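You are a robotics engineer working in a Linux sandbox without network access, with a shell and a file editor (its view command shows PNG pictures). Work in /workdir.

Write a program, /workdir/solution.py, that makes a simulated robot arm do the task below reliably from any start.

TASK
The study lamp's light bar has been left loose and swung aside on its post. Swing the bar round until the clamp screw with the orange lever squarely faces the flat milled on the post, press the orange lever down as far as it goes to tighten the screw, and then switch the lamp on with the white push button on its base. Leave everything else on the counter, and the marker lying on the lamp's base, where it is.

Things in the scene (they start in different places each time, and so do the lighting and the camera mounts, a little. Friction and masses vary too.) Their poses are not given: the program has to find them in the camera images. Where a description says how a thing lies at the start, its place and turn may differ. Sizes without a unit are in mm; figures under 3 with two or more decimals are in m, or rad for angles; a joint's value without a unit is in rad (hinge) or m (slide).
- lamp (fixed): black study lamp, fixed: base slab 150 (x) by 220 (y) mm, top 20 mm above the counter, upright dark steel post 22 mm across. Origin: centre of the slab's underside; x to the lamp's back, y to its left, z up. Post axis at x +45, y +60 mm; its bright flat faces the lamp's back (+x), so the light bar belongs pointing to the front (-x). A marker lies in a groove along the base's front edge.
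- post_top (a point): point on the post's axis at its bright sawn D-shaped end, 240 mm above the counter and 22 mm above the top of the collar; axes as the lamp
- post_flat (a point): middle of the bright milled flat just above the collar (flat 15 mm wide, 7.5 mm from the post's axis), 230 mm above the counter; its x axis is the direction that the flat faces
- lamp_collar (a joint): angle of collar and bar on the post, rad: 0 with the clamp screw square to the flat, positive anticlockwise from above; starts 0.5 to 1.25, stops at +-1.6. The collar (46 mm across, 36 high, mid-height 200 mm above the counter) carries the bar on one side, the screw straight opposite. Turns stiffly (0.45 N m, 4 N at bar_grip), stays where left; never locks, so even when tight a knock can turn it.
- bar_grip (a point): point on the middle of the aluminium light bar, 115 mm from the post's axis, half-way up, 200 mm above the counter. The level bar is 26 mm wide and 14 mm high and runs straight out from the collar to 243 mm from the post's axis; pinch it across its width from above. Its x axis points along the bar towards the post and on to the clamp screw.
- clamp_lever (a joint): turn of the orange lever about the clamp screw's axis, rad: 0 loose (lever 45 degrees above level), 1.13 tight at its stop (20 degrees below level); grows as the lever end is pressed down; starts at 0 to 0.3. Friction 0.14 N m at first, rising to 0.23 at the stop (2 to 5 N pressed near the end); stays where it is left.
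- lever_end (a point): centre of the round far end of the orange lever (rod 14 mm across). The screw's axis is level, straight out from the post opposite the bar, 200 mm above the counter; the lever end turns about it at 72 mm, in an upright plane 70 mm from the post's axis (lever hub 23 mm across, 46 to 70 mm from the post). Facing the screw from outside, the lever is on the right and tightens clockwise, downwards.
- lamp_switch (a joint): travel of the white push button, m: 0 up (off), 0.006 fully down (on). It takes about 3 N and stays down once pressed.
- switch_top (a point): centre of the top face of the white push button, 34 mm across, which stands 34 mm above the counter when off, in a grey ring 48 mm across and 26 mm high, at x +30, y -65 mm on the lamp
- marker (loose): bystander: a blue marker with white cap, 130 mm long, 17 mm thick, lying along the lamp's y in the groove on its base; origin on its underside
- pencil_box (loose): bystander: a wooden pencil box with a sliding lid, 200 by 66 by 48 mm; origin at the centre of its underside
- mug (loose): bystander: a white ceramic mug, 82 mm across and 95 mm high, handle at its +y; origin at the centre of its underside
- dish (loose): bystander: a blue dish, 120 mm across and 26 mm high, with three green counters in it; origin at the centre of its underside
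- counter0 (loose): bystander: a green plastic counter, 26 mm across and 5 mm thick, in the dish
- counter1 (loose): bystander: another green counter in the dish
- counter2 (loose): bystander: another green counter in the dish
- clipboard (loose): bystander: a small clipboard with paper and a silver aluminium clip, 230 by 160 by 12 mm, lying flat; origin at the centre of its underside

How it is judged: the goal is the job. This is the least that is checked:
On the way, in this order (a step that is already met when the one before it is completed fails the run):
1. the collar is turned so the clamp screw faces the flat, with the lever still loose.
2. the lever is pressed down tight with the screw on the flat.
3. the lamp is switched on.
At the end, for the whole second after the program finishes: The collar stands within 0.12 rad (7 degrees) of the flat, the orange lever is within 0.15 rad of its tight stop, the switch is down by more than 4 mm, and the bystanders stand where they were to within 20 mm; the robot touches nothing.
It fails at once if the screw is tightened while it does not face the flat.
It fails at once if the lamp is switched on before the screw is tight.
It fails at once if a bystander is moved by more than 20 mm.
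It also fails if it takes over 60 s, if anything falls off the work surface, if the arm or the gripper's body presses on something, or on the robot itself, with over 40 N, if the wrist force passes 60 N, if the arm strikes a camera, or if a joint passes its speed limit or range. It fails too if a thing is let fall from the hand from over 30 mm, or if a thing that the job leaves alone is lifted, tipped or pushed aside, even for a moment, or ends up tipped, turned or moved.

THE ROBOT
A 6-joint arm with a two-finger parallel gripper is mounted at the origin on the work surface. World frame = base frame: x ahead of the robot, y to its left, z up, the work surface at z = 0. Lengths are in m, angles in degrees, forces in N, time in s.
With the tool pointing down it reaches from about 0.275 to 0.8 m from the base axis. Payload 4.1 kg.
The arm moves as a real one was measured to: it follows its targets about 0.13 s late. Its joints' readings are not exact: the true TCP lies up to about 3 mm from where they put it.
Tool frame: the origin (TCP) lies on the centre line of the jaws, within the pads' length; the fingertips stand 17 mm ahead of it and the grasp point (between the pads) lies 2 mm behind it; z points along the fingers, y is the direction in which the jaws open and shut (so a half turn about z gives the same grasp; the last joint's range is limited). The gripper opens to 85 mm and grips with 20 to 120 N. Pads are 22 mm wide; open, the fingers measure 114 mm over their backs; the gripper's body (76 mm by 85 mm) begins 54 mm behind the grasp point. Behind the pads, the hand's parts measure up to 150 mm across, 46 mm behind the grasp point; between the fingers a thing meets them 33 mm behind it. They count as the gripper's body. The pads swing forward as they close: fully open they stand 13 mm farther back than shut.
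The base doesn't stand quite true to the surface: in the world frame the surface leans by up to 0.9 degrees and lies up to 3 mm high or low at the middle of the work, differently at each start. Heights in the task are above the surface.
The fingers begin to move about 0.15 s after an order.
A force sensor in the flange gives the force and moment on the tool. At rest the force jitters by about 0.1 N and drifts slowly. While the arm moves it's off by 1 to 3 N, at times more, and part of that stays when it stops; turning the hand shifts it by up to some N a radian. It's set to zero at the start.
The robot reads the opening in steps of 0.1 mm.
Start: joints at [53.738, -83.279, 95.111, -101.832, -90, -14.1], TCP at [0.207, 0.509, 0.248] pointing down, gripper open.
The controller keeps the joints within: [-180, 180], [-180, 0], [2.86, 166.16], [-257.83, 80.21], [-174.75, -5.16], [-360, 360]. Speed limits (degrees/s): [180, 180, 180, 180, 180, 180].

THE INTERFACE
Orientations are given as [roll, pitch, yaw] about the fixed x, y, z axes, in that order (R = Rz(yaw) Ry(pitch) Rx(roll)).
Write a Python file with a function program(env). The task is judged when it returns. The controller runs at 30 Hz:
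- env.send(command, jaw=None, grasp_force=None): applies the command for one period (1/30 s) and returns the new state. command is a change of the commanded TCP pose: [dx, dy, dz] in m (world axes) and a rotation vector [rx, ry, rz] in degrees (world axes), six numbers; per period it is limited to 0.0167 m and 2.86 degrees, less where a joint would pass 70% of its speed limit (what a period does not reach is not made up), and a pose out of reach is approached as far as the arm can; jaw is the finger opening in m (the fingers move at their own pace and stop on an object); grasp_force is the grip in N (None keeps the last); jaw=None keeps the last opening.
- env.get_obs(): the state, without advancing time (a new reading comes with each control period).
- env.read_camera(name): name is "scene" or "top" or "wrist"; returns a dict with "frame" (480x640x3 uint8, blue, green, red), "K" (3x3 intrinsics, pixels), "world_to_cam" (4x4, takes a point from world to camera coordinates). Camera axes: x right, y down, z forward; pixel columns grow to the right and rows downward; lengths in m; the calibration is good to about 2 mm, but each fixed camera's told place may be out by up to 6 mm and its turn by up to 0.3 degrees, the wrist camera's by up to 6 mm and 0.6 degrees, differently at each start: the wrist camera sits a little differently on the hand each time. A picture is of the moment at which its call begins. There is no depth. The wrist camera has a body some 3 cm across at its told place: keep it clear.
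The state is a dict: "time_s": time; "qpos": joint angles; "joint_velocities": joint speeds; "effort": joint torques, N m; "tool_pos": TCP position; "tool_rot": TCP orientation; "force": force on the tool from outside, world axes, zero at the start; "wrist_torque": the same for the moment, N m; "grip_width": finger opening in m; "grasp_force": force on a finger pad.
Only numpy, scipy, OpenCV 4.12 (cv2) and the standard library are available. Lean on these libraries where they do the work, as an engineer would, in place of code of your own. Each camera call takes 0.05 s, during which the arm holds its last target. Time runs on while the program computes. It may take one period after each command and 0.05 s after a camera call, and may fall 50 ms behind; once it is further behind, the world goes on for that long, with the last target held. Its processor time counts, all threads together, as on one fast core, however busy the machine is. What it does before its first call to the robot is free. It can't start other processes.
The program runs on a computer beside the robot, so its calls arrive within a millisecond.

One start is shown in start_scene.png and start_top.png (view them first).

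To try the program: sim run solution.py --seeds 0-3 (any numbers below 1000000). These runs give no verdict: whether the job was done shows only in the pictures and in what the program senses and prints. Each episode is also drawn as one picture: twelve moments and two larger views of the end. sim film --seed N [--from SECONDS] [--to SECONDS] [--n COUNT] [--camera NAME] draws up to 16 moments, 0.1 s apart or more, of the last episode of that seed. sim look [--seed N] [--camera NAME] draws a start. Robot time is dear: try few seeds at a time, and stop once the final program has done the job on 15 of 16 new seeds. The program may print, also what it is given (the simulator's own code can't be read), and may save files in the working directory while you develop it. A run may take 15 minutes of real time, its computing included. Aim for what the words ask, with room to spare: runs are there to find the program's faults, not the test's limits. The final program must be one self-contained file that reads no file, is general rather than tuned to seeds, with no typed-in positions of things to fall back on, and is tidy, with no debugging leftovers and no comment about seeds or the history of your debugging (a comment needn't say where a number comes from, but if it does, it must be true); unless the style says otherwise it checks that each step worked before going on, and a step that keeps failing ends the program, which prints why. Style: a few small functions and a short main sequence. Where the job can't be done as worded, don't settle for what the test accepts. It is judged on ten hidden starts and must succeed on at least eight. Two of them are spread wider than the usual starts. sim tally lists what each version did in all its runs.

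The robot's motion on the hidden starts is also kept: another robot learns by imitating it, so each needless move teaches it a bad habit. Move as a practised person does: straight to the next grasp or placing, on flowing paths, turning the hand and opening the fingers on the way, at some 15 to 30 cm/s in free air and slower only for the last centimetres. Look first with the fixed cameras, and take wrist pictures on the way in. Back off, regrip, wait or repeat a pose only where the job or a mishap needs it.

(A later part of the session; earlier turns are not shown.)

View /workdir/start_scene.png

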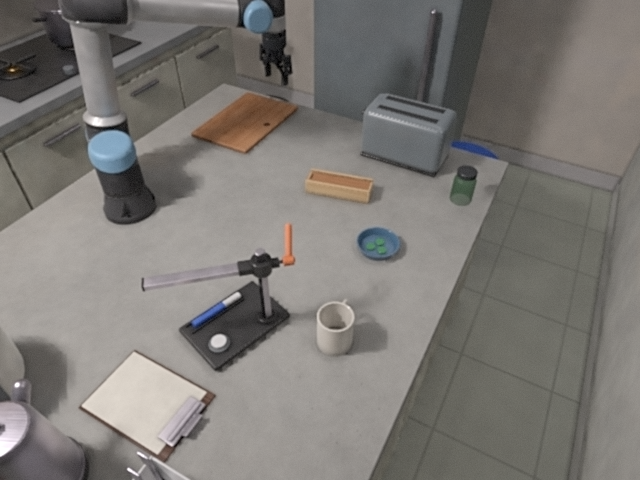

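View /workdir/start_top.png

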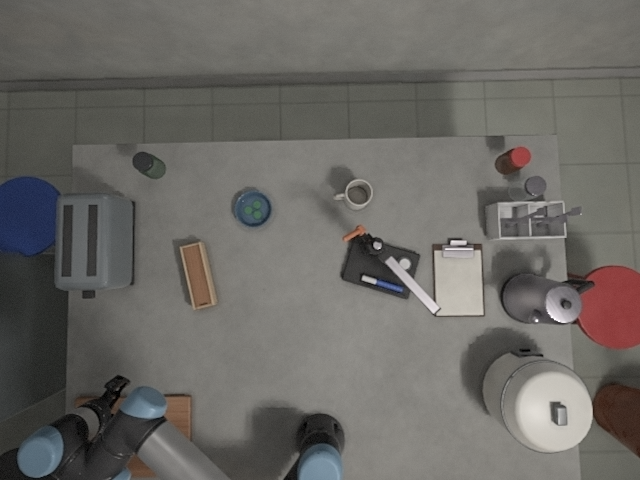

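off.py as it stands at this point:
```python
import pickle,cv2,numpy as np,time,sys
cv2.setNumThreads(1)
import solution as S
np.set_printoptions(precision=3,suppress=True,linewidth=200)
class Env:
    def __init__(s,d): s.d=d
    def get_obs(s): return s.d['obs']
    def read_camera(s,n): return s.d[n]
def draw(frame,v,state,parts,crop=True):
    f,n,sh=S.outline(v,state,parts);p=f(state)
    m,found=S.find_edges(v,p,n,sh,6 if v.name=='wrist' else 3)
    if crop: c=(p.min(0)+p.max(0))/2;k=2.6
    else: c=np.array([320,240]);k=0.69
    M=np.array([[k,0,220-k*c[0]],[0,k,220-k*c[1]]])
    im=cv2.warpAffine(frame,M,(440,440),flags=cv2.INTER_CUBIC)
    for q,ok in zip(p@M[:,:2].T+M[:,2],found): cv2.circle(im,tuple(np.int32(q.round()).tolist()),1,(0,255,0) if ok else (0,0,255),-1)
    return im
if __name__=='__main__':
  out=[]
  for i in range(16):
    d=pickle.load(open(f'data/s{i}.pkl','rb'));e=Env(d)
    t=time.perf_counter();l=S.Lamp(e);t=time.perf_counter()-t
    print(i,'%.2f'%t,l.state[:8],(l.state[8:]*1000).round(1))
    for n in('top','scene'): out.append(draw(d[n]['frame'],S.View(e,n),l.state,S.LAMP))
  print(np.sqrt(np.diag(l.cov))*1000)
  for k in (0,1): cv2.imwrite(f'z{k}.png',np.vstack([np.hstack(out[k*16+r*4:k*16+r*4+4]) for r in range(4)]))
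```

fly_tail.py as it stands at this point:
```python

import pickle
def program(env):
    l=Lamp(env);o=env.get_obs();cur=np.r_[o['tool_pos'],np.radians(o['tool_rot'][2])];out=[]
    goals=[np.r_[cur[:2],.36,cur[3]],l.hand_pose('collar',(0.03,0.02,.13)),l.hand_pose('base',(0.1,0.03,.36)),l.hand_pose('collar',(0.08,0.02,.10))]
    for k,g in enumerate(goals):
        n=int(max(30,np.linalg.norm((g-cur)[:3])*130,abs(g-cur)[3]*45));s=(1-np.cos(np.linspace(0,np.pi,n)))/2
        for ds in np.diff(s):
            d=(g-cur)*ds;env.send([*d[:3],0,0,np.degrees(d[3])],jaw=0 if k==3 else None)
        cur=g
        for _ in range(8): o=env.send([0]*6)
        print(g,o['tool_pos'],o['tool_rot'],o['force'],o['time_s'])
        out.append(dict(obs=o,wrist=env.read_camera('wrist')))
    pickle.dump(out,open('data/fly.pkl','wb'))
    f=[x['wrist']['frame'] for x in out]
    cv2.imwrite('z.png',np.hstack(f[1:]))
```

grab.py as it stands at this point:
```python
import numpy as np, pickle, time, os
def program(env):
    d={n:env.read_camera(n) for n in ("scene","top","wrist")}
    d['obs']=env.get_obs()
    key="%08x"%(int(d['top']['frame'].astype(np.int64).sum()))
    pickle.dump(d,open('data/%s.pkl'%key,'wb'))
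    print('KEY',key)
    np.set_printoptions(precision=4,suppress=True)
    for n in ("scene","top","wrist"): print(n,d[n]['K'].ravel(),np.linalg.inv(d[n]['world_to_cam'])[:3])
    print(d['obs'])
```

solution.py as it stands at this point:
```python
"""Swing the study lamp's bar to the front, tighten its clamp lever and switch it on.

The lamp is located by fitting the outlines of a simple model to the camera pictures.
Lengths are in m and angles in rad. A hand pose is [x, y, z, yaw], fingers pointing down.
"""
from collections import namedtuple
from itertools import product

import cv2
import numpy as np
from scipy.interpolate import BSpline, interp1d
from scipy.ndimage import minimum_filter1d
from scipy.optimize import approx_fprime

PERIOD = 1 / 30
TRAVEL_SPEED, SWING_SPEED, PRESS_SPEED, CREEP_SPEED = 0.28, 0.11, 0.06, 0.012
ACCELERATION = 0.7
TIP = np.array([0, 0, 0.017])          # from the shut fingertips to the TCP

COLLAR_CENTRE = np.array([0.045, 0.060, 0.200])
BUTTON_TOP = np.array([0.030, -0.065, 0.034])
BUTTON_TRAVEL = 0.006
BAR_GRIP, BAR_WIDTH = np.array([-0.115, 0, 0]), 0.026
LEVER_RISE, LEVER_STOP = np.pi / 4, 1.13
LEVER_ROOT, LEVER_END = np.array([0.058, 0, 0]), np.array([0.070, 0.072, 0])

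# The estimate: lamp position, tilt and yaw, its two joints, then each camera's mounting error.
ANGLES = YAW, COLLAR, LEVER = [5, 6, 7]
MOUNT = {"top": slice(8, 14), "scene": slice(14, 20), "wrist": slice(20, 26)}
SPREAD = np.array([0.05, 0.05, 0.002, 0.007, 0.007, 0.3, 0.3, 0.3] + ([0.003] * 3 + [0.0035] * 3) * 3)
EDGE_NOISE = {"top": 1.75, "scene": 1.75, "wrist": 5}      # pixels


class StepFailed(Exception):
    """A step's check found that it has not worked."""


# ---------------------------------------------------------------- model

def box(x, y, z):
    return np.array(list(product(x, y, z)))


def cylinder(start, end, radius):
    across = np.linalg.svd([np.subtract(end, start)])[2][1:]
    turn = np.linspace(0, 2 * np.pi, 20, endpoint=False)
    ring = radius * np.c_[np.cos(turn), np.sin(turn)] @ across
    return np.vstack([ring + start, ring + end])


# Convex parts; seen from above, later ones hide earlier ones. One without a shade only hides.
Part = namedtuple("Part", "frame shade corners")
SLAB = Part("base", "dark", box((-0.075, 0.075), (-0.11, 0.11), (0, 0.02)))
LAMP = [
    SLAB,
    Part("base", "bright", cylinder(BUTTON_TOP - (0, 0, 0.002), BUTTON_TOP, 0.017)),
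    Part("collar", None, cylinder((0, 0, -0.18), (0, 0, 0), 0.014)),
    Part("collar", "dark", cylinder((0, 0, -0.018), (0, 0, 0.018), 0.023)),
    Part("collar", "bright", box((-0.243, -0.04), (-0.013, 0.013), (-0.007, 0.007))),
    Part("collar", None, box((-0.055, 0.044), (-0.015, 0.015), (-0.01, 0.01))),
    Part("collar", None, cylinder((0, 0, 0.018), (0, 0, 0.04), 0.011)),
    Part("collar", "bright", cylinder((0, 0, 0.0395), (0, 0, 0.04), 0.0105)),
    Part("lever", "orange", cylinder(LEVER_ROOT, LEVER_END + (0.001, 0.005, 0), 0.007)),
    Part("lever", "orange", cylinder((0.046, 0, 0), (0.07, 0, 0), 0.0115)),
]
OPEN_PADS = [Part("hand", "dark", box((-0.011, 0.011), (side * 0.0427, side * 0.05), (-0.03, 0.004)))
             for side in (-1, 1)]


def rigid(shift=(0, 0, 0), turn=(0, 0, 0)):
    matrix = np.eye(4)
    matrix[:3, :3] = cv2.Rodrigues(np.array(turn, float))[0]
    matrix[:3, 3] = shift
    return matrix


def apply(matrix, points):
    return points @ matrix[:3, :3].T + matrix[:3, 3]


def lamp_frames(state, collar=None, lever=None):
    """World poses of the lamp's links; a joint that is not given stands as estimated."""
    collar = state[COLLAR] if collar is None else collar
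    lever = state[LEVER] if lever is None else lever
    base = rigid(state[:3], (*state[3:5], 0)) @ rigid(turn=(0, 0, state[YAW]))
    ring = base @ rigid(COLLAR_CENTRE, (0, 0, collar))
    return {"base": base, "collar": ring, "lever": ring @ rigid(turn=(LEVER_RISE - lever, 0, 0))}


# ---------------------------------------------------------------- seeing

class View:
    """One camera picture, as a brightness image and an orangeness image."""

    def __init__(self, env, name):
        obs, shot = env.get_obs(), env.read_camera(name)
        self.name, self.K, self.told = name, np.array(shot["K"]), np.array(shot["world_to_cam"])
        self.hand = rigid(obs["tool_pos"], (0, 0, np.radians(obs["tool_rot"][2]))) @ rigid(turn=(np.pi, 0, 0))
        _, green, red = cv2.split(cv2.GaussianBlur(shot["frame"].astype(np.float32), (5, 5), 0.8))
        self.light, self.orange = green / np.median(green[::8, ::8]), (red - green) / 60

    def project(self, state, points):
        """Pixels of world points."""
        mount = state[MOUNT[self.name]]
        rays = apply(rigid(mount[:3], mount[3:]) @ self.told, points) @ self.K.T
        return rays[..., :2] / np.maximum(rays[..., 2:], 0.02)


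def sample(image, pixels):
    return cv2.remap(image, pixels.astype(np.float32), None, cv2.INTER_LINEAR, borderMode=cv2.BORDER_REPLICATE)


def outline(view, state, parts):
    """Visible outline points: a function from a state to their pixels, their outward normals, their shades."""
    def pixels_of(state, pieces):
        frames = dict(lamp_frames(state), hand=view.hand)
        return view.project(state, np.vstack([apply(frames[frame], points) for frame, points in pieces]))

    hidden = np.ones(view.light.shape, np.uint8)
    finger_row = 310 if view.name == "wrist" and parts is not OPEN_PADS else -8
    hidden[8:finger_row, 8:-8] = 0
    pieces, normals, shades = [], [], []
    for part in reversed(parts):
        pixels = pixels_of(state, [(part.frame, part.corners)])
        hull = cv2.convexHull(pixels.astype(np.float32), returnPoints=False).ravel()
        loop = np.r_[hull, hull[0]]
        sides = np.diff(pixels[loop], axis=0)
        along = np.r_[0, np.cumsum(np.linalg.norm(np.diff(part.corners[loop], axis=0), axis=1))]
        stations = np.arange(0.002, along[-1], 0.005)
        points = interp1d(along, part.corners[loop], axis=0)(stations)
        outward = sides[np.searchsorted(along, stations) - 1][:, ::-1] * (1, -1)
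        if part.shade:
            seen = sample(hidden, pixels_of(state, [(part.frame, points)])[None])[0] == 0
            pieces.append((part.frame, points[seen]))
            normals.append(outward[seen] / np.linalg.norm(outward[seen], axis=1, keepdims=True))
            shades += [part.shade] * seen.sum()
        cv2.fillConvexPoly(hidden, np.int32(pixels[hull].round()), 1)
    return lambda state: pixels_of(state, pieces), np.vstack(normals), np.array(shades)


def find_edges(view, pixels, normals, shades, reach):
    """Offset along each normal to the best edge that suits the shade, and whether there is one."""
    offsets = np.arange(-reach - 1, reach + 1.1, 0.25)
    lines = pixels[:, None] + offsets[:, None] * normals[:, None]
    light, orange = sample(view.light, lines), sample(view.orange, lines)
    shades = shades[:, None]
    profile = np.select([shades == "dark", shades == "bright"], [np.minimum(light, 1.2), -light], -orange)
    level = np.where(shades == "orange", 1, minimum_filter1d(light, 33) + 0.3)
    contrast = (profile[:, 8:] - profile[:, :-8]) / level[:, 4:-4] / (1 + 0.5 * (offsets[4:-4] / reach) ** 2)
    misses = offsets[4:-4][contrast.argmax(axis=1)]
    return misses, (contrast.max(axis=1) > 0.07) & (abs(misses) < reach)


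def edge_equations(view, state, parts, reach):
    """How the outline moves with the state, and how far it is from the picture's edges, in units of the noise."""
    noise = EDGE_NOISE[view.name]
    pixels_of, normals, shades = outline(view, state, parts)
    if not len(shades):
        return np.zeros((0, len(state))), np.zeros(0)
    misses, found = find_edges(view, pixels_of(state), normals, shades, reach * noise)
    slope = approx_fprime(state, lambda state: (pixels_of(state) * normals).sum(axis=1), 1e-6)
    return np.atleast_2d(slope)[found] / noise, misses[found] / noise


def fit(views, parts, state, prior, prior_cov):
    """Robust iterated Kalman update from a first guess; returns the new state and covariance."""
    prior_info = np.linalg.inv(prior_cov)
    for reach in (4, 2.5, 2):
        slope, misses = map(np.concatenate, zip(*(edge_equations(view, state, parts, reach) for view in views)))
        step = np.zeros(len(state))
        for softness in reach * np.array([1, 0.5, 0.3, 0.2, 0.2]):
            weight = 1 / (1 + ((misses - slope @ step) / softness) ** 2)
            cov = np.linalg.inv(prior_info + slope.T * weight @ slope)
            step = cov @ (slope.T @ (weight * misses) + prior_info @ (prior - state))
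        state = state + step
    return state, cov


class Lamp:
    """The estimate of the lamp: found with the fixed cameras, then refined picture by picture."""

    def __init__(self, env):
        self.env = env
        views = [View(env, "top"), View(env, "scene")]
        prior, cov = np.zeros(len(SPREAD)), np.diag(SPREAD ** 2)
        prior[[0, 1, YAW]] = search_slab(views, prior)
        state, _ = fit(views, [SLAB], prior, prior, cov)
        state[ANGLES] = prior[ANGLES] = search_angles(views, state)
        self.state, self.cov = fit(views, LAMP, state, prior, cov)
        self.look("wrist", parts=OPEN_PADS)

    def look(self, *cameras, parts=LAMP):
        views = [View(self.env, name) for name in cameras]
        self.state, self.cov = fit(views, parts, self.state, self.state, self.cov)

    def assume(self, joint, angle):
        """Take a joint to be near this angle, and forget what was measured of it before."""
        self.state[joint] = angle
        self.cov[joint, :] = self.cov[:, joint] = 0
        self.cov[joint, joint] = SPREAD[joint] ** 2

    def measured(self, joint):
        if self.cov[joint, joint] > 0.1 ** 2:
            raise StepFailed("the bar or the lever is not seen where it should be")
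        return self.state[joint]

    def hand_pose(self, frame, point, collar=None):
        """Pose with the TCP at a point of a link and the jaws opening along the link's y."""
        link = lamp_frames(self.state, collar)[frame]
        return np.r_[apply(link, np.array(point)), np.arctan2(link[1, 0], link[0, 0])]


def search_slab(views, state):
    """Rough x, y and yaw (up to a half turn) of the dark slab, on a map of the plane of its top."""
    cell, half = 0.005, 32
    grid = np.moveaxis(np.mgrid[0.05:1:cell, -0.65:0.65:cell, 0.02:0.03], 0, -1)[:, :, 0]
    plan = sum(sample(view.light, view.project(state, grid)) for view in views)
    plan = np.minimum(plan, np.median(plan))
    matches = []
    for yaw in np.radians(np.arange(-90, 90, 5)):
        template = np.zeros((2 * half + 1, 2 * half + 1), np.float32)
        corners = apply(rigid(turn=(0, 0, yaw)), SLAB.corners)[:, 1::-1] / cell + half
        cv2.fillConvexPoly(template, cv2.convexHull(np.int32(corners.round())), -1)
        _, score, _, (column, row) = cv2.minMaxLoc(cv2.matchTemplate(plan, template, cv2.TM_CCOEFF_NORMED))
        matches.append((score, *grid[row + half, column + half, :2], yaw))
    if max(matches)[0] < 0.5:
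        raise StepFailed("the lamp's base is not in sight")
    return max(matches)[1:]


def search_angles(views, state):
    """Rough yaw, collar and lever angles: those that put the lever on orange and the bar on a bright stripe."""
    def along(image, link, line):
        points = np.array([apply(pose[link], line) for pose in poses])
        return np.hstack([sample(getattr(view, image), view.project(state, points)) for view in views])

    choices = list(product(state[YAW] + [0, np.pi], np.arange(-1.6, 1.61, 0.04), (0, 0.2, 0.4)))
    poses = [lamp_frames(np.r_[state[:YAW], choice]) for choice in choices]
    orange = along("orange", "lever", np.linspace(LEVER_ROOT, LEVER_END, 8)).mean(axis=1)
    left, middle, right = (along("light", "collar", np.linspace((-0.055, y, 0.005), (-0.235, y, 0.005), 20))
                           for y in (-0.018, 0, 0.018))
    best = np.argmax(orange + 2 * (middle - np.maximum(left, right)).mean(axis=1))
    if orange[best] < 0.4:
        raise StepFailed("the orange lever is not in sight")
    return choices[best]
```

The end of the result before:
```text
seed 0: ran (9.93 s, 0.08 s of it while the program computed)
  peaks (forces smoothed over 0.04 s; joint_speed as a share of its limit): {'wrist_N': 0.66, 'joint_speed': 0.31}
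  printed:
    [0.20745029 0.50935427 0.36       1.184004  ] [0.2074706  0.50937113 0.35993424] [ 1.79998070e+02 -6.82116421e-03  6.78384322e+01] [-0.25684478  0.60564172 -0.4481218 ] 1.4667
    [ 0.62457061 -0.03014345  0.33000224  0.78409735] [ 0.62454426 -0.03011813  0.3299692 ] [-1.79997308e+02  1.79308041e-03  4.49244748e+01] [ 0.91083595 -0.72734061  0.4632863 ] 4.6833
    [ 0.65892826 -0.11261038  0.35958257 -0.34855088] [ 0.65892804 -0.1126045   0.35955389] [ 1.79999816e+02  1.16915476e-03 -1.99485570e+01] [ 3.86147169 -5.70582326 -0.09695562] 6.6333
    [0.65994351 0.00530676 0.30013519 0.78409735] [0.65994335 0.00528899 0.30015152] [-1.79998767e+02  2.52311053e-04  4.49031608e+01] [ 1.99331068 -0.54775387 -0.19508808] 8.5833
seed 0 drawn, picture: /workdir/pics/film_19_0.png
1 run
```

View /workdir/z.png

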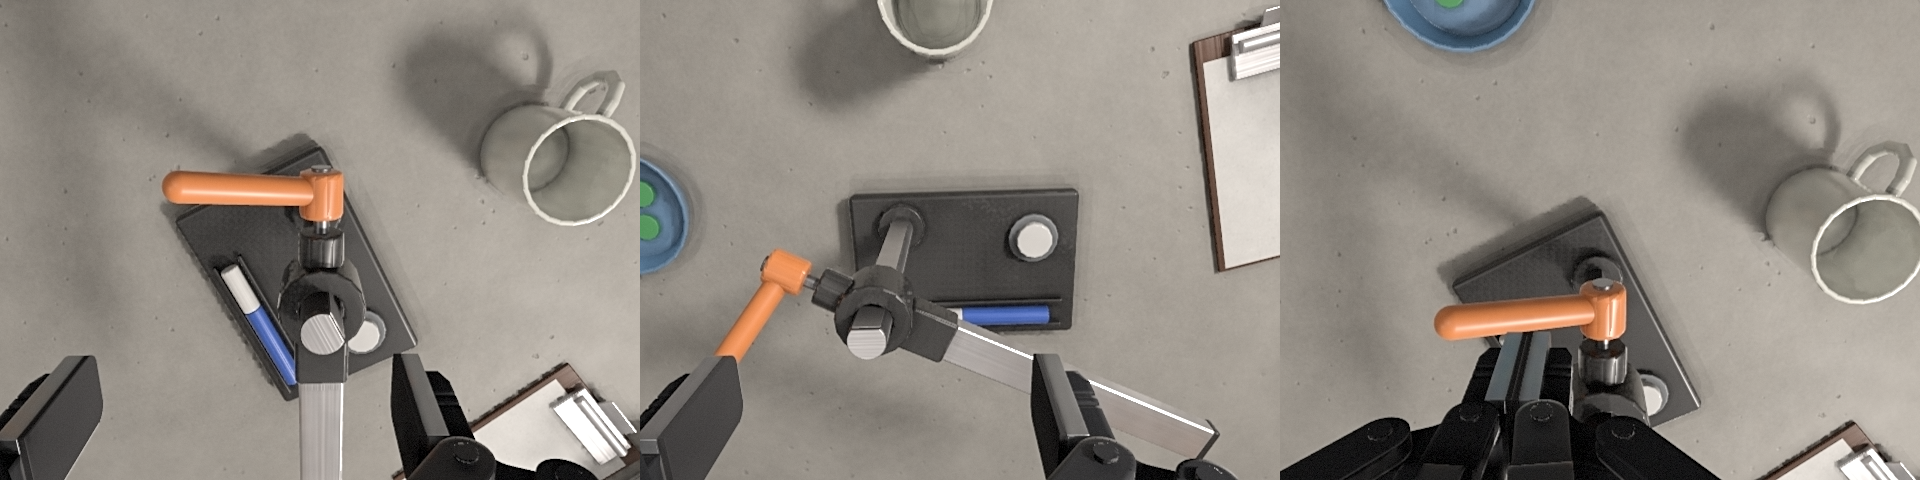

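```bash
cd /workdir; cat > ed.py <<'E'
s=open('solution.py').read()
def rep(a,b):
    global s
    assert s.count(a)==1,a
    s=s.replace(a,b)
def between(a,b,new):
    global s
    s=s[:s.index(a)]+new+s[s.index(b):]
between('def box','def cylinder','''def box(x, y, z, bevel=0.0):
    corners = np.array(list(product(x, y, z)))
    inward = np.sign(corners.mean(axis=0) - corners)
    return np.vstack([corners + bevel * inward * (1 - axis) for axis in np.eye(3)])


''')
between('SLAB = Part','OPEN_PADS =','''SLAB = Part("base", "dark", box((-0.075, 0.075), (-0.11, 0.11), (0, 0.02), bevel=0.003))
LAMP = [
    SLAB,
    Part("base", "bright", cylinder(BUTTON_TOP - (0, 0, 0.004), BUTTON_TOP, 0.0165)),              # button
    Part("collar", None, cylinder((0, 0, -0.18), (0, 0, 0), 0.014)),                               # post
    Part("collar", "dark", cylinder((0, 0, -0.017), (0, 0, 0.017), 0.023)),                        # collar
    Part("collar", "bright", box((-0.24, -0.04), (-0.013, 0.013), (-0.007, 0.007), bevel=0.002)),  # bar
    Part("collar", None, box((-0.055, 0.044), (-0.015, 0.015), (-0.01, 0.01))),                    # socket, screw
    Part("collar", None, cylinder((0, 0, 0.018), (0, 0, 0.04), 0.011)),                            # post
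    Part("collar", "bright", cylinder((0, 0, 0.0395), (0, 0, 0.04), 0.0105)),                      # sawn end
    Part("lever", "orange", np.vstack([cylinder(LEVER_ROOT, LEVER_END + (0, 0.002, 0), 0.007),     # lever
                                       cylinder(LEVER_END, LEVER_END + (0.001, 0.0066, 0), 0.003)])),
    Part("lever", "orange", cylinder((0.046, 0, 0), (0.07, 0, 0), 0.0115)),                        # hub
]
''')
between('def find_edges','def edge_equations','''def find_edges(view, pixels, normals, shades, reach):
    """Offset along each normal to the best edge that suits the shade, and whether there is one."""
    offsets = np.arange(-reach - 1, reach + 1.1, 0.25)
    lines = pixels[:, None] + offsets[:, None] * normals[:, None]
    dark, bright = shades[:, None] == "dark", shades[:, None] == "bright"
    profile = np.select([dark, bright], [sample(view.matt, lines), -sample(view.light, lines)],
                        -sample(view.orange, lines))
    inside, offsets = profile[:, :-8], offsets[4:-4]
    contrast = profile[:, 8:] - inside
    is_edge = (contrast == maximum_filter1d(contrast, 5)) & (contrast > 0.07) & (abs(offsets) < reach)
    # Near edges are preferred; a dark part's own edge is darker inside than the edge of its shadow.
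    score = is_edge * contrast / np.where(dark, (inside + 0.15) ** 3, 1) / (2 + (offsets / reach) ** 2)
    return offsets[score.argmax(axis=1)], is_edge.any(axis=1)


''')
rep('import minimum_filter1d','import maximum_filter1d')
rep('(red - green) / 60\n','(red - green) / 60\n        self.matt = np.minimum(cv2.morphologyEx(self.light, cv2.MORPH_OPEN, np.ones((9, 9))), 1.2)\n')
rep('as a brightness image and an orangeness image','as images of brightness, of brightness without glints, and of orangeness')
rep('0.02:0.03]','0.01:0.02]')
rep('on a map of the plane of its top','on a map drawn at its mid-height')
rep('    plan = sum(sample(view.light','    plan = sum(sample(view.matt')
open('solution.py','w').write(s)
E
python3 ed.py; rm z.png; OMP_NUM_THREADS=1 python3 off.py && python3 - <<'E'
from off import *
l=S.Lamp(Env(pickle.load(open('data/s0.pkl','rb'))));ims=[]
print(l.hand_pose('collar',(0,0,0))*1000)
for d in pickle.load(open('data/fly.pkl','rb'))[1:]:
    l.env=Env(d);t=time.perf_counter();l.look('wrist');print(time.perf_counter()-t,l.state[:8],l.hand_pose('collar',(0,0,0))*1000)
    v=S.View(l.env,'wrist');f,n,sh=S.outline(v,l.state,S.LAMP);im=d['wrist']['frame'].copy()
    for q in f(l.state): cv2.circle(im,tuple(np.int32(q.round()).tolist()),1,(0,255,0),-1)
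    ims.append(im)
cv2.imwrite('z.png',np.vstack([cv2.resize(np.hstack([cv2.imread('z0.png'),cv2.imread('z1.png')]),(1920,960),interpolation=cv2.INTER_AREA),np.hstack(ims)]))
E
```

View /workdir/z.png

```text
0 0.34 [ 0.556 -0.108  0.001  0.005  0.002 -0.341  1.12   0.203] [ 1.4 -2.4 -0.1  2.7 -0.3 -1.2 -1.5 -2.4  0.9  2.4 -1.5  1.2  2.   3.  -1.2 -0.7  0.4 -0.2]
1 0.35 [ 0.568  0.154 -0.001 -0.003  0.002  0.523  0.734  0.094] [ 0.2 -0.3  2.  -0.4 -1.2 -0.7 -0.4  0.1  0.7 -3.1 -0.4  1.1 -0.7 -1.4 -2.7  0.1 -0.4  0.1]
2 0.28 [ 0.549  0.023 -0.001  0.007 -0.002 -0.139  0.961  0.224] [ 2.  -1.9  0.8  3.   1.7  0.5 -0.9 -0.8  3.   0.9 -1.2 -0.8  0.8  3.5  0.1 -0.7  0.3 -0. ]
3 0.34 [ 0.552 -0.019 -0.001  0.002 -0.008  0.41   0.576  0.211] [ 1.7 -0.6 -0.   1.3  1.7  1.   0.1  0.8  3.3 -2.6  0.7 -1.8  0.3  0.2 -2.5 -0.2  0.   0.2]
4 0.35 [ 0.596  0.046  0.    -0.001  0.009 -0.432  0.96   0.031] [ 1.8 -1.  -1.   0.4  1.9 -0.5  0.1 -1.3  1.5  1.6 -0.6  1.5  0.1 -1.7  0.8  0.3  0.1 -0.1]
5 0.28 [ 0.534  0.103 -0.001  0.005 -0.    -0.222  0.532  0.1  ] [ 0.9 -0.7  1.3  1.3 -1.   0.1 -0.4 -0.7  0.9 -0.1 -0.8  0.5  1.3 -4.3 -0.7  0.7  0.4  0.5]
6 0.35 [ 0.489  0.039  0.    -0.004  0.008 -0.257  1.244  0.142] [ 2.3 -1.  -0.3 -0.6  2.  -1.1  0.1 -2.1  1.4  1.1  0.3  1.7  1.8  1.  -3.5 -0.5  0.2 -0. ]
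7 0.34 [ 0.483  0.147 -0.001  0.004  0.001  0.02   0.728  0.28 ] [ 2.3 -0.5  2.   0.9  0.9 -0.9  0.2 -2.1  1.1  1.7  0.6  1.4 -1.3  0.8 -1.3 -0.3 -0.3  0.3]
8 0.30 [ 0.633  0.12  -0.001  0.     0.     0.65   1.159  0.111] [ 1.   0.3  0.1 -0.9  0.3 -0.6  0.7  1.1  2.1 -3.3  1.4  0.7 -1.9  1.2 -0.5 -0.3 -0.3  0.3]
9 0.30 [ 0.621 -0.159 -0.001 -0.     0.002  0.395  1.04   0.248] [ 1.5 -2.8 -0.5  3.5  2.1 -0.1 -1.7 -0.3  3.3  0.4 -2.3 -0.1  2.3 -0.1 -1.2 -0.1  0.6  0.2]
10 0.31 [ 0.548 -0.091 -0.     0.004  0.007 -0.222  0.898 -0.051] [ 2.5 -0.3 -0.2 -1.   1.2 -1.   0.7 -1.4  2.   0.8  1.4  1.4 -3.3  2.8  1.1 -0.5 -0.5  0.2]
11 0.29 [ 0.497  0.079 -0.001 -0.001 -0.004  0.026  0.613  0.316] [ 0.3 -0.4  1.1  0.4 -0.5  0.2 -0.3  0.6  1.4 -3.1  0.  -0.6  1.5  3.6  0.2 -0.7  0.4 -0.2]
12 0.31 [ 0.476 -0.013 -0.002 -0.002 -0.009 -0.16   0.76   0.131] [ 0.5  0.1  1.3  2.1 -0.2 -0.3  0.1  1.9  2.7 -4.6  0.6  0.1 -0.4 -0.8 -3.5 -0.1 -0.2  0.4]
13 0.31 [ 0.488  0.184 -0.    -0.002 -0.     0.447  1.055  0.122] [ 0.9 -1.9  0.2  2.   0.8  0.2 -1.2 -0.6  1.8 -1.1 -1.7 -0.3  3.   0.3 -1.7 -0.2  0.6 -0. ]
14 0.30 [ 0.471 -0.119 -0.001 -0.002 -0.007 -0.183  0.988  0.154] [ 1.1 -0.8  0.3  2.1  1.2 -0.3 -0.3 -0.1  1.7 -1.   0.4 -0.4  1.5  2.2 -0.5 -0.5  0.4 -0.1]
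15 0.31 [ 0.536  0.02  -0.     0.002 -0.004 -0.028  0.922  0.084] [ 1.2 -0.5  0.9  0.6 -1.2 -0.6 -0.1 -0.7  1.1 -1.7  0.5  0.5 -4.4  2.2 -0.  -0.4 -1.  -0.1]
[ 3.756  3.773  1.825  4.635  4.222  7.518  8.605 55.54   2.732  2.708  2.755  2.718  2.757  3.334  2.717  2.585  2.692  2.487  2.761  3.097  0.71   0.913  1.983  3.453  3.442  3.429]
[618.937 -67.843 200.664 778.827]
0.05442717700134381 [ 0.555 -0.109 -0.     0.004  0.005 -0.339  1.118  0.231] [618.421 -68.342 199.845 779.061]
0.051824753998516826 [ 0.557 -0.109 -0.     0.006  0.003 -0.335  1.116  0.218] [619.73  -68.103 199.781 780.196]
0.04674937099844101 [ 0.557 -0.109 -0.     0.004  0.004 -0.334  1.114  0.229] [619.943 -68.381 199.644 780.688]
```

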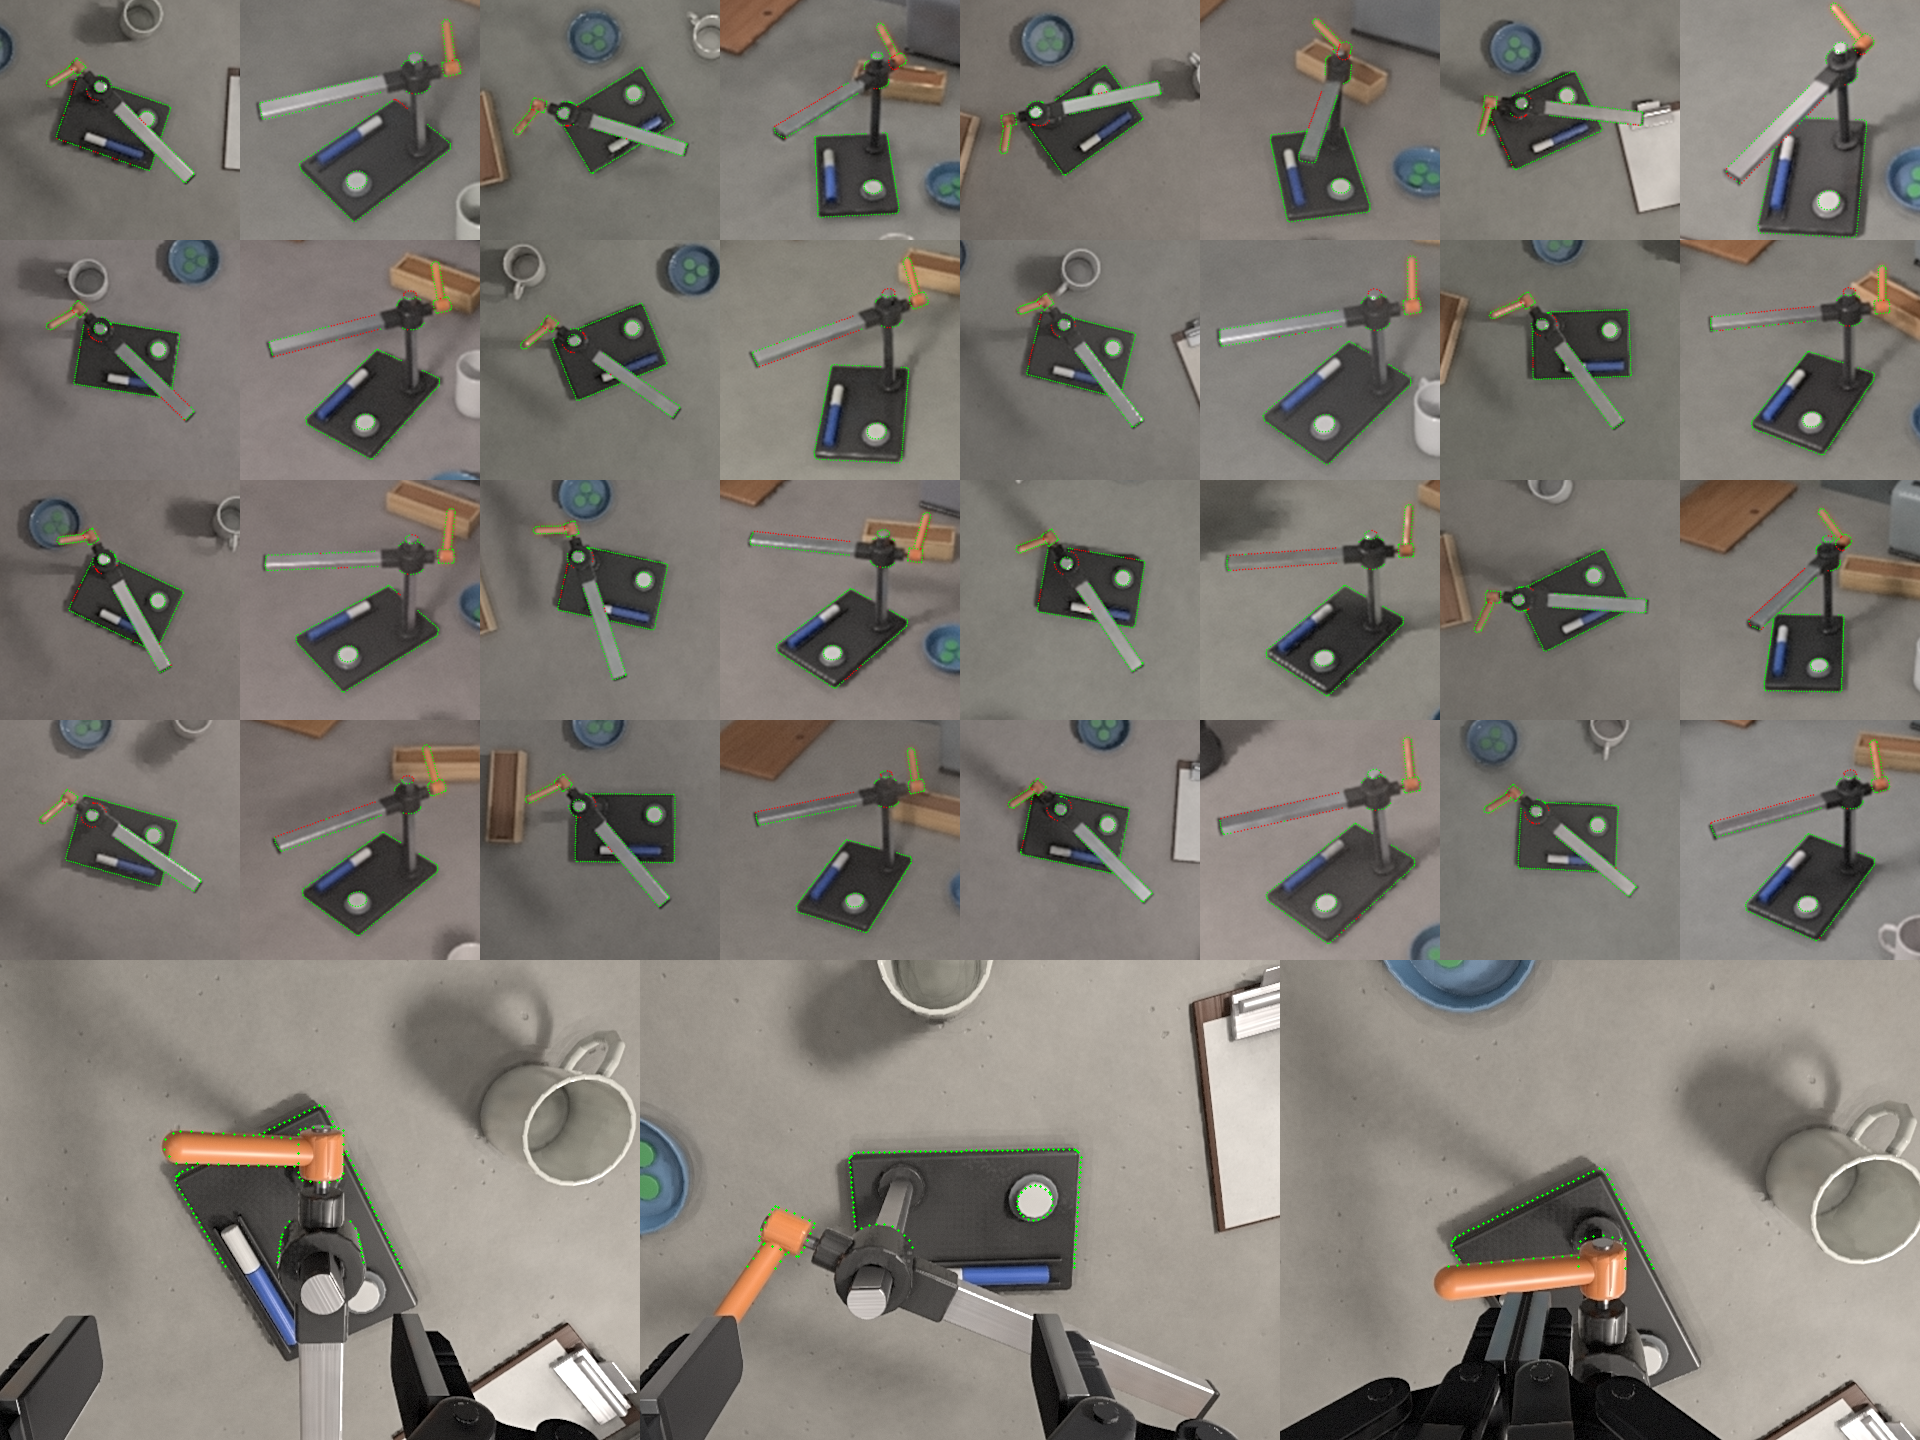

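```bash
cd /workdir; cat > ed.py <<'E'
s=open('solution.py').read()
def rep(a,b):
    global s
    assert s.count(a)==1,a
    s=s.replace(a,b)
rep('Part("hand", "dark", box((-0.011, 0.011), (side * 0.0427, side * 0.05), (-0.03, 0.004)))','Part("hand", "grey", box((-0.011, 0.011), (side * 0.0427, side * 0.05), (-0.03, 0.004), bevel=0.0005))')
rep('''    dark, bright = shades[:, None] == "dark", shades[:, None] == "bright"
    profile = np.select([dark, bright], [sample(view.matt, lines), -sample(view.light, lines)],
                        -sample(view.orange, lines))
''','''    dark, bright, orange = (shades[:, None] == shade for shade in ("dark", "bright", "orange"))
    profile = np.select([bright, orange], [-sample(view.light, lines), -sample(view.orange, lines)],
                        sample(view.matt, lines))
''')
rep('(4, 2.5, 2)','(5, 2.5, 2)')
rep('search_angles(views, state)\n        self','search_angles(views, state, (0, np.pi), (0, 0.2, 0.4))\n        self')
rep('def search_angles(views, state)','def search_angles(views, state, yaw_changes, levers)')
rep('state[YAW] + [0, np.pi], np.arange(-1.6, 1.61, 0.04), (0, 0.2, 0.4)','state[YAW] + yaw_changes, np.arange(-1.6, 1.61, 0.04), levers')
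rep('''    def measured(''','''    def find_joints_again(self):
        _, collar, lever = search_angles([View(self.env, "scene")], self.state, (0,), np.linspace(0, LEVER_STOP, 7))
        self.assume(COLLAR, collar)
        self.assume(LEVER, lever)
        self.look("scene", "wrist")

    def measured(''')
s+='''

# ---------------------------------------------------------------- moving

def curve(*poses):
    """Smooth path from the first pose to the last that rounds off the corners between."""
    knots = np.r_[0, 0, np.linspace(0, 1, len(poses) - 1), 1, 1]
    return BSpline(knots, np.array(poses), 2)(np.linspace(0, 1, 200))


def pace(path, speed, start_speed=0.0, end_speed=0.0):
    """One pose per control period along a path, speeding up and slowing down gently."""
    gaps = np.linalg.norm(np.diff(path, axis=0) * (1, 1, 1, 0), axis=1)
    gaps = np.maximum(gaps, abs(np.diff(path[:, 3])) * speed / TURN_SPEED) + 1e-9
    done = np.cumsum(gaps) - gaps / 2
    speeds = np.sqrt(np.minimum(start_speed ** 2 + 2 * ACCELERATION * done,
                                end_speed ** 2 + 2 * ACCELERATION * (gaps.sum() - done)))
    times = np.r_[0, np.cumsum(gaps / np.minimum(speeds, speed))]
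    return interp1d(times, path, axis=0)(np.linspace(0, times[-1], int(times[-1] / PERIOD) + 2)[1:])


def at_height(pose, z):
    return np.array([*pose[:2], z, pose[3]])


class Hand:
    """Keeps the commanded pose and the latest reading."""

    def __init__(self, env):
        self.env, self.obs, self.jaw = env, env.get_obs(), None
        self.pose = self.actual()

    def actual(self):
        return np.r_[self.obs["tool_pos"], np.radians(self.obs["tool_rot"][2])]

    def step(self, pose):
        *shift, turn = pose - self.pose
        self.obs = self.env.send([*shift, 0, 0, np.degrees(turn)], jaw=self.jaw, grasp_force=GRIP_FORCE)
        self.pose = pose

    def run(self, poses):
        limit = np.linalg.norm(self.obs["force"]) + BUMP_FORCE
        for pose in poses:
            self.step(pose)
            if np.linalg.norm(self.obs["force"]) > limit:
                raise StepFailed("the hand met unexpected resistance")

    def hold_until(self, condition, failure):
        for _ in range(45):
            if condition():
                return
            self.step(self.pose)
        raise StepFailed(failure)

    def press(self, stroke, name):
        """Follow a stroke, whose last part is past the expected stop, until the stop is felt."""
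        stop_height, free_force = stroke[-1, 2] + OVERTRAVEL, self.obs["force"][2]
        near = np.argmax(stroke[:, 2] < stop_height + 0.003)
        for pose in np.vstack([pace(stroke[:near + 1], PRESS_SPEED, PRESS_SPEED, CREEP_SPEED),
                               pace(stroke[near:], CREEP_SPEED, CREEP_SPEED, CREEP_SPEED)]):
            self.step(pose)
            if self.obs["force"][2] - free_force > STOP_FORCE:
                break
        else:
            raise StepFailed(f"the {name}'s stop was not felt")
        if self.actual()[2] > stop_height + 0.005:
            raise StepFailed(f"the {name} was blocked above its stop")


def approach(hand, lamp, vias, goal, jaw, look_range, end_speed=0.0):
    """Travel to goal(), setting the jaws on the way and correcting the aim from one wrist picture."""
    poses = pace(curve(hand.pose, *vias, goal()), TRAVEL_SPEED, end_speed=end_speed)
    near = np.argmax(np.linalg.norm((poses - poses[-1])[:, :3], axis=1) < look_range)
    leaving, crossing, arriving = np.split(poses, [near // 2, near])
    hand.run(leaving)
    hand.jaw = jaw
    hand.run(crossing)
    lamp.look("wrist")
    blend = np.minimum(np.linspace(0, 1.5, len(arriving) + 1)[1:], 1)
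    hand.run(arriving + np.outer(blend, goal() - poses[-1]))


# ---------------------------------------------------------------- the job

def swing_bar(hand, lamp):
    def grip():
        return lamp.hand_pose("collar", BAR_GRIP)

    vias = [at_height(pose, CLEAR_HEIGHT) for pose in ((hand.pose + grip()) / 2, grip())]
    approach(hand, lamp, vias, grip, OPEN_JAW, look_range=0.11)
    hand.jaw = 0.0
    hand.hold_until(lambda: hand.obs["grasp_force"] > GRIP_FORCE / 2 and abs(hand.obs["grip_width"] - BAR_WIDTH) < 0.003,
                    "the bar is not between the fingers")
    for _ in range(3):
        arc = np.array([lamp.hand_pose("collar", BAR_GRIP, angle) for angle in np.linspace(lamp.state[COLLAR], 0, 60)])
        hand.run(pace(arc + np.outer(np.linspace(1, 0, len(arc)), hand.pose - arc[0]), SWING_SPEED))
        hand.hold_until(lambda: np.linalg.norm((hand.actual() - hand.pose)[:3]) < 0.001, "the bar is stuck")
        lamp.assume(COLLAR, 0)
        lamp.look("scene", "wrist")
        if abs(lamp.measured(COLLAR)) < 0.03:
            break
    else:
        raise StepFailed("the screw does not come square to the flat")
    hand.jaw = OPEN_JAW
    hand.hold_until(lambda: hand.obs["grip_width"] > BAR_WIDTH + 0.005, "the fingers do not open")


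def tighten_lever(hand, lamp):
    def touch(lever):
        """Pose in which the shut fingertips rest near the end of the lever at this angle."""
        slope = LEVER_RISE - lever
        angle = slope + np.arcsin((LEVER_RADIUS + FINGER_THICKNESS * abs(np.sin(slope))) / PRESS_RADIUS)
        return lamp.hand_pose("collar", TIP + (0.069, PRESS_RADIUS * np.cos(angle), PRESS_RADIUS * np.sin(angle)))

    def above():
        return touch(lamp.state[LEVER]) + HOVER

    if abs(lamp.state[COLLAR]) > SQUARE_ENOUGH:
        swing_bar(hand, lamp)
    vias = [at_height(pose, CLEAR_HEIGHT) for pose in (hand.pose, above())]
    approach(hand, lamp, vias, above, 0.0, look_range=0.07, end_speed=PRESS_SPEED)
    if abs(lamp.measured(COLLAR)) > SQUARE_ENOUGH:
        raise StepFailed("the screw no longer faces the flat")
    arc = [touch(lever) for lever in np.linspace(lamp.state[LEVER], LEVER_STOP + OVERTRAVEL / PRESS_RADIUS, 8)]
    hand.press(curve(hand.pose, *arc), "lever")
    lamp.assume(COLLAR, 0)
    lamp.assume(LEVER, LEVER_STOP)
    lamp.look("scene")
    if lamp.measured(LEVER) < LEVER_STOP - 0.12 or abs(lamp.measured(COLLAR)) > 0.1:
        raise StepFailed("the screw does not look tight on the flat")


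def switch_on(hand, lamp):
    def above():
        return lamp.hand_pose("base", BUTTON_TOP + TIP) + HOVER

    behind_post = lamp.hand_pose("collar", (0.075, -0.06, 0.07))
    vias = [at_height(hand.pose, behind_post[2]), behind_post, at_height(above(), COLLAR_CENTRE[2])]
    approach(hand, lamp, vias, above, 0.0, look_range=0.06, end_speed=PRESS_SPEED)
    bottom = above() - HOVER - (0, 0, BUTTON_TRAVEL + OVERTRAVEL, 0)
    hand.press(np.linspace(hand.pose, bottom, 50), "button")
    lift(hand, hand.pose[2] + 0.05)


def lift(hand, z):
    hand.run(pace(np.linspace(hand.pose, at_height(hand.pose, z), 50), TRAVEL_SPEED))


def attempt(step, hand, lamp):
    """Do a step; after a mishap let go, rise clear, look again and retry, twice at most."""
    for retries_left in (2, 1, 0):
        try:
            return step(hand, lamp)
        except StepFailed as failure:
            print(f"{step.__name__}: {failure}")
            if hand.obs["grip_width"] > BAR_WIDTH / 2:
                hand.jaw = OPEN_JAW
                hand.hold_until(lambda: hand.obs["grip_width"] > BAR_WIDTH + 0.005, "the fingers do not open")
            lift(hand, CLEAR_HEIGHT)
            if not retries_left:
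                raise
            lamp.find_joints_again()


def program(env):
    try:
        lamp, hand = Lamp(env), Hand(env)
        for step in (swing_bar, tighten_lever, switch_on):
            attempt(step, hand, lamp)
        print("Done: the bar is square, the screw is tight and the lamp is on.")
    except StepFailed as failure:
        print(f"Stopped: {failure}.")
'''
rep('''TRAVEL_SPEED, SWING_SPEED, PRESS_SPEED, CREEP_SPEED = 0.28, 0.11, 0.06, 0.012
ACCELERATION = 0.7
''','''TRAVEL_SPEED, SWING_SPEED, PRESS_SPEED, CREEP_SPEED = 0.28, 0.12, 0.07, 0.012
TURN_SPEED, ACCELERATION = 1.1, 0.6
GRIP_FORCE, STOP_FORCE, BUMP_FORCE = 20, 8, 30
OPEN_JAW, FINGER_THICKNESS = 0.055, 0.007
CLEAR_HEIGHT = 0.315                   # TCP height that clears the raised lever
HOVER = np.array([0, 0, 0.012, 0])     # gap from which a press begins
OVERTRAVEL = 0.008                     # how far past its expected stop a press may go
PRESS_RADIUS = 0.064                   # from the screw's axis to the fingertips on the lever
SQUARE_ENOUGH = 0.06                   # largest collar angle at which the screw may be tightened
''')
rep('LEVER_RISE, LEVER_STOP = np.pi / 4, 1.13','LEVER_RISE, LEVER_STOP, LEVER_RADIUS = np.pi / 4, 1.13, 0.007')
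open('solution.py','w').write(s)
E
python3 ed.py; OMP_NUM_THREADS=1 python3 off.py
cat > dev_tail.py <<'E'


import pickle
_program=program
class _Rec:
    def __init__(s,e): s.e=e;s.log=[];s.pics=[];s.looks=[]
    def get_obs(s): return s.e.get_obs()
    def send(s,c,**k):
        o=s.e.send(c,**k);s.log.append((c,o));return o
    def read_camera(s,n):
        o=s.e.get_obs();c=s.e.read_camera(n);s.pics.append({'obs':o,n:c,'name':n});return c
_look=Lamp.look
def _l(self,*c,**k):
    _look(self,*c,**k);r=self.env;r.lamp=self
    for p in r.pics: p.setdefault('state',self.state.copy())
    print('%.2f'%r.get_obs()['time_s'],'+'.join(c),'post',(self.hand_pose('collar',(0,0,0))[:3]*1000).round(1),'btn',(self.hand_pose('base',BUTTON_TOP)[:3]*1000).round(1),self.state[5:8].round(3),np.sqrt(np.diag(self.cov))[6:8].round(3))
Lamp.look=_l
_press=Hand.press
def _p(self,stroke,name):
    try: _press(self,stroke,name)
    finally: print('  press',name,'t %.2f dz %.1f'%(self.obs['time_s'],1000*(self.actual()[2]-stroke[-1,2]-OVERTRAVEL)),self.obs['force'].round(1))
Hand.press=_p
def program(env):
    np.set_printoptions(suppress=True)
    r=_Rec(env);_program(r)
    for _ in range(6): r.send([0]*6)
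    r.lamp.assume(COLLAR,0);r.lamp.assume(LEVER,1.13);r.lamp.look('scene','top')
    key="%08x"%(int(r.pics[0]['top']['frame'].astype(np.int64).sum()))
    pickle.dump((r.log,r.pics),open('data/%s.pkl'%key,'wb'));print('KEY',key)
E
cat > dev.sh <<'E'
cat solution.py $2 dev_tail.py > dev.py; sim run dev.py --seeds $1 | tee last.txt
grep -E "^seed [0-9]+:|KEY" last.txt | awk '/^seed/{gsub(":","",$2);s=$2} /KEY/{print s,$2}' | while read s k; do mv data/$k.pkl data/r$s.pkl; done
E
bash dev.sh 0-1
```

```text
0 0.32 [ 0.556 -0.108  0.001  0.005  0.001 -0.342  1.121  0.203] [ 1.4 -2.4 -0.1  2.7 -0.2 -1.  -1.5 -2.4  0.9  2.4 -1.6  0.9  2.   2.9 -0.8 -0.6  0.3 -0.4]
1 0.27 [ 0.568  0.154 -0.001 -0.004  0.002  0.523  0.735  0.095] [ 0.3 -0.3  2.  -0.3 -1.1 -0.8 -0.3  0.2  0.8 -3.2 -0.3  1.3 -3.6  2.2 -0.1 -0.4 -0.7  0.2]
2 0.26 [ 0.549  0.023 -0.001  0.007 -0.002 -0.14   0.961  0.213] [ 2.  -1.9  0.9  3.   1.7  0.6 -0.9 -0.8  3.   0.9 -1.1 -0.9  0.8  3.1  1.6 -0.6  0.4 -0.1]
3 0.27 [ 0.552 -0.019 -0.001  0.002 -0.008  0.41   0.577  0.2  ] [ 1.7 -0.6 -0.   1.3  1.8  1.1  0.1  0.8  3.3 -2.6  0.7 -1.9  0.3 -0.  -2.1 -0.2 -0.   0. ]
4 0.28 [ 0.596  0.046  0.    -0.001  0.009 -0.432  0.959  0.032] [ 1.8 -1.  -1.   0.3  2.  -0.4  0.  -1.3  1.5  1.6 -0.6  1.3  0.2 -1.6  2.1  0.4  0.2 -0.1]
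5 0.28 [ 0.534  0.103 -0.001  0.005 -0.    -0.222  0.531  0.106] [ 0.9 -0.7  1.3  1.4 -1.   0.1 -0.4 -0.7  1.  -0.1 -0.9  0.5  1.4 -4.1 -0.2  0.7  0.4  0.5]
6 0.28 [ 0.489  0.039  0.    -0.004  0.009 -0.256  1.243  0.147] [ 2.3 -1.  -0.3 -0.6  2.1 -1.1  0.1 -2.   1.5  1.1  0.3  1.6  1.9  0.9 -3.4 -0.4  0.2 -0.2]
7 0.27 [ 0.483  0.147 -0.001  0.004  0.001  0.02   0.728  0.287] [ 2.3 -0.4  1.9  0.8  0.9 -0.9  0.2 -2.1  1.1  1.6  0.6  1.4 -1.3  0.4 -0.9 -0.2 -0.3  0.2]
8 0.28 [ 0.633  0.12  -0.001  0.     0.001  0.65   1.158  0.113] [ 1.   0.3  0.  -1.   0.3 -0.5  0.8  1.1  2.1 -3.3  1.3  0.7 -1.9  1.1 -0.3 -0.3 -0.3  0.3]
9 0.27 [ 0.621 -0.159 -0.001 -0.     0.003  0.396  1.04   0.249] [ 1.5 -2.8 -0.5  3.4  2.1 -0.2 -1.7 -0.3  3.2  0.3 -2.3 -0.   2.4 -0.1 -0.7 -0.1  0.6 -0. ]
10 0.28 [ 0.549 -0.091 -0.     0.005  0.007 -0.222  0.898 -0.049] [ 2.4 -0.3 -0.3 -1.   1.2 -0.9  0.7 -1.4  2.   0.8  1.4  1.4 -3.3  2.6  2.2 -0.4 -0.5  0.1]
11 0.33 [ 0.497  0.079 -0.001 -0.001 -0.004  0.026  0.613  0.313] [ 0.3 -0.3  1.1  0.5 -0.4  0.1 -0.3  0.7  1.4 -3.2  0.1 -0.6  1.7  3.2  2.4 -0.5  0.6 -0.2]
12 0.31 [ 0.476 -0.013 -0.002 -0.002 -0.009 -0.161  0.761  0.152] [ 0.4  0.   1.2  1.9 -0.1 -0.2  0.   1.8  2.5 -4.6  0.5 -0.2 -0.3 -1.2 -3.2  0.  -0.3  0.2]
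13 0.37 [ 0.488  0.184 -0.    -0.002 -0.001  0.446  1.055  0.119] [ 0.9 -1.8  0.3  2.   0.8  0.3 -1.2 -0.5  1.8 -1.1 -1.7 -0.4  3.   0.3 -1.3 -0.2  0.7 -0. ]
14 0.39 [ 0.47  -0.119 -0.001 -0.002 -0.007 -0.183  0.987  0.181] [ 1.1 -0.8  0.4  2.2  1.2 -0.5 -0.3 -0.   1.9 -1.2  0.5 -0.2  1.5  2.1 -0.1 -0.5  0.3 -0.2]
15 0.31 [ 0.536  0.02  -0.     0.002 -0.003 -0.027  0.92   0.086] [ 1.2 -0.6  0.9  0.5 -1.2 -0.6 -0.1 -0.8  1.1 -1.6  0.5  0.4 -4.8  1.3 -2.6 -0.4 -1.2  0.1]
[ 3.759  3.774  1.825  4.622  4.221  7.616  8.633 53.806  2.732  2.708  2.753  2.719  2.757  3.333  2.717  2.583  2.694  2.488  2.761  3.09   0.661  1.002  1.363  3.453  3.434  3.428]
seed 0: ran (12.75 s, 0.07 s of it while the program computed)
  peaks (forces smoothed over 0.04 s; joint_speed as a share of its limit): {'wrist_N': 26.63, 'joint_speed': 0.4}
  printed:
    0.22 wrist post [618.8 -67.9 200.7] btn [ 562.5 -179.7   34.2] [-0.342  1.12   0.197] [0.007 0.056]
    2.90 wrist post [618.9 -68.5 199.6] btn [ 562.7 -180.4   33.1] [-0.339  1.118  0.196] [0.006 0.054]
    5.40 scene+wrist post [620.4 -70.1 197.8] btn [ 564.5 -181.9   31.1] [-0.337 -0.019  0.251] [0.007 0.03 ]
    6.62 wrist post [620.2 -69.2 198.4] btn [ 565.  -181.1   31.5] [-0.333 -0.013  0.262] [0.006 0.029]
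      press lever t 8.28 dz 1.9 [ 1.9 -8.9  9.6]
    8.33 scene post [620.2 -69.2 198.3] btn [ 565.  -181.1   31.5] [-0.333 -0.017  1.176] [0.008 0.026]
    9.82 wrist post [620.2 -69.3 198.6] btn [ 564.7 -181.    31.7] [-0.334 -0.017  1.174] [0.008 0.026]
      press button t 10.58 dz 3.2 [-1.4 -3.1 17.9]
    Done: the bar is square, the screw is tight and the lamp is on.
    11.45 scene+top post [620.2 -69.4 198.7] btn [ 564.6 -180.9   31.7] [-0.335 -0.007  1.144] [0.007 0.023]
    KEY 05d5ff9e
seed 1: ran (14.82 s, 0.12 s of it while the program computed)
  peaks (forces smoothed over 0.04 s; joint_speed as a share of its limit): {'wrist_N': 25.46, 'joint_speed': 0.39}
  printed:
    0.27 wrist post [577.2 229.7 198.6] btn [626.4 113.3  32.9] [0.522 0.737 0.085] [0.008 0.038]
    2.22 wrist post [580.4 223.  197.9] btn [629.2 106.8  32. ] [0.523 0.734 0.1  ] [0.007 0.036]
    4.42 scene+wrist post [580.9 223.2 197.1] btn [629.8 107.3  31. ] [ 0.525 -0.049  0.103] [0.009 0.033]
    swing_bar: the bar is stuck
    7.20 scene+wrist post [581.1 223.1 196.6] btn [629.9 107.1  30.6] [ 0.525 -0.015  1.043] [0.007 0.118]
    7.42 wrist post [581.2 223.1 196.5] btn [630.  107.   30.5] [ 0.526 -0.014  1.046] [0.006 0.118]
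    8.75 scene+wrist post [581.2 223.  196.3] btn [630.  106.9  30.3] [ 0.526 -0.062  0.974] [0.009 0.09 ]
    8.92 scene+wrist post [581.3 222.9 196. ] btn [630.1 106.7  30.2] [ 0.526 -0.056  0.94 ] [0.008 0.078]
    9.08 scene+wrist post [581.3 222.9 195.9] btn [630.2 106.6  30.1] [ 0.526 -0.055  0.909] [0.008 0.069]
    swing_bar: the screw does not come square to the flat
    10.30 scene+wrist post [581.4 223.  195.7] btn [630.3 106.5  30. ] [ 0.526 -0.016  1.06 ] [0.006 0.087]
    10.52 wrist post [581.4 223.  195.7] btn [630.3 106.5  30. ] [ 0.525 -0.015  1.062] [0.005 0.087]
    11.88 scene+wrist post [581.5 222.9 195.6] btn [630.4 106.4  29.9] [ 0.525 -0.061  1.026] [0.008 0.075]
    12.02 scene+wrist post [581.5 222.9 195.5] btn [630.4 106.4  29.9] [ 0.525 -0.057  0.999] [0.007 0.067]
    12.15 scene+wrist post [581.5 222.9 195.4] btn [630.5 106.3  29.8] [ 0.525 -0.057  0.973] [0.007 0.058]
    swing_bar: the screw does not come square to the flat
    Stopped: the screw does not come square to the flat.
    13.52 scene+top post [581.6 222.9 195.4] btn [630.4 106.3  29.8] [ 0.525 -0.025  0.529] [0.006 0.141]
    KEY 05bf4c59
seed 0 drawn, picture: /workdir/pics/film_21_0.png
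seed 1 drawn, picture: /workdir/pics/film_21_1.png
2 run
```

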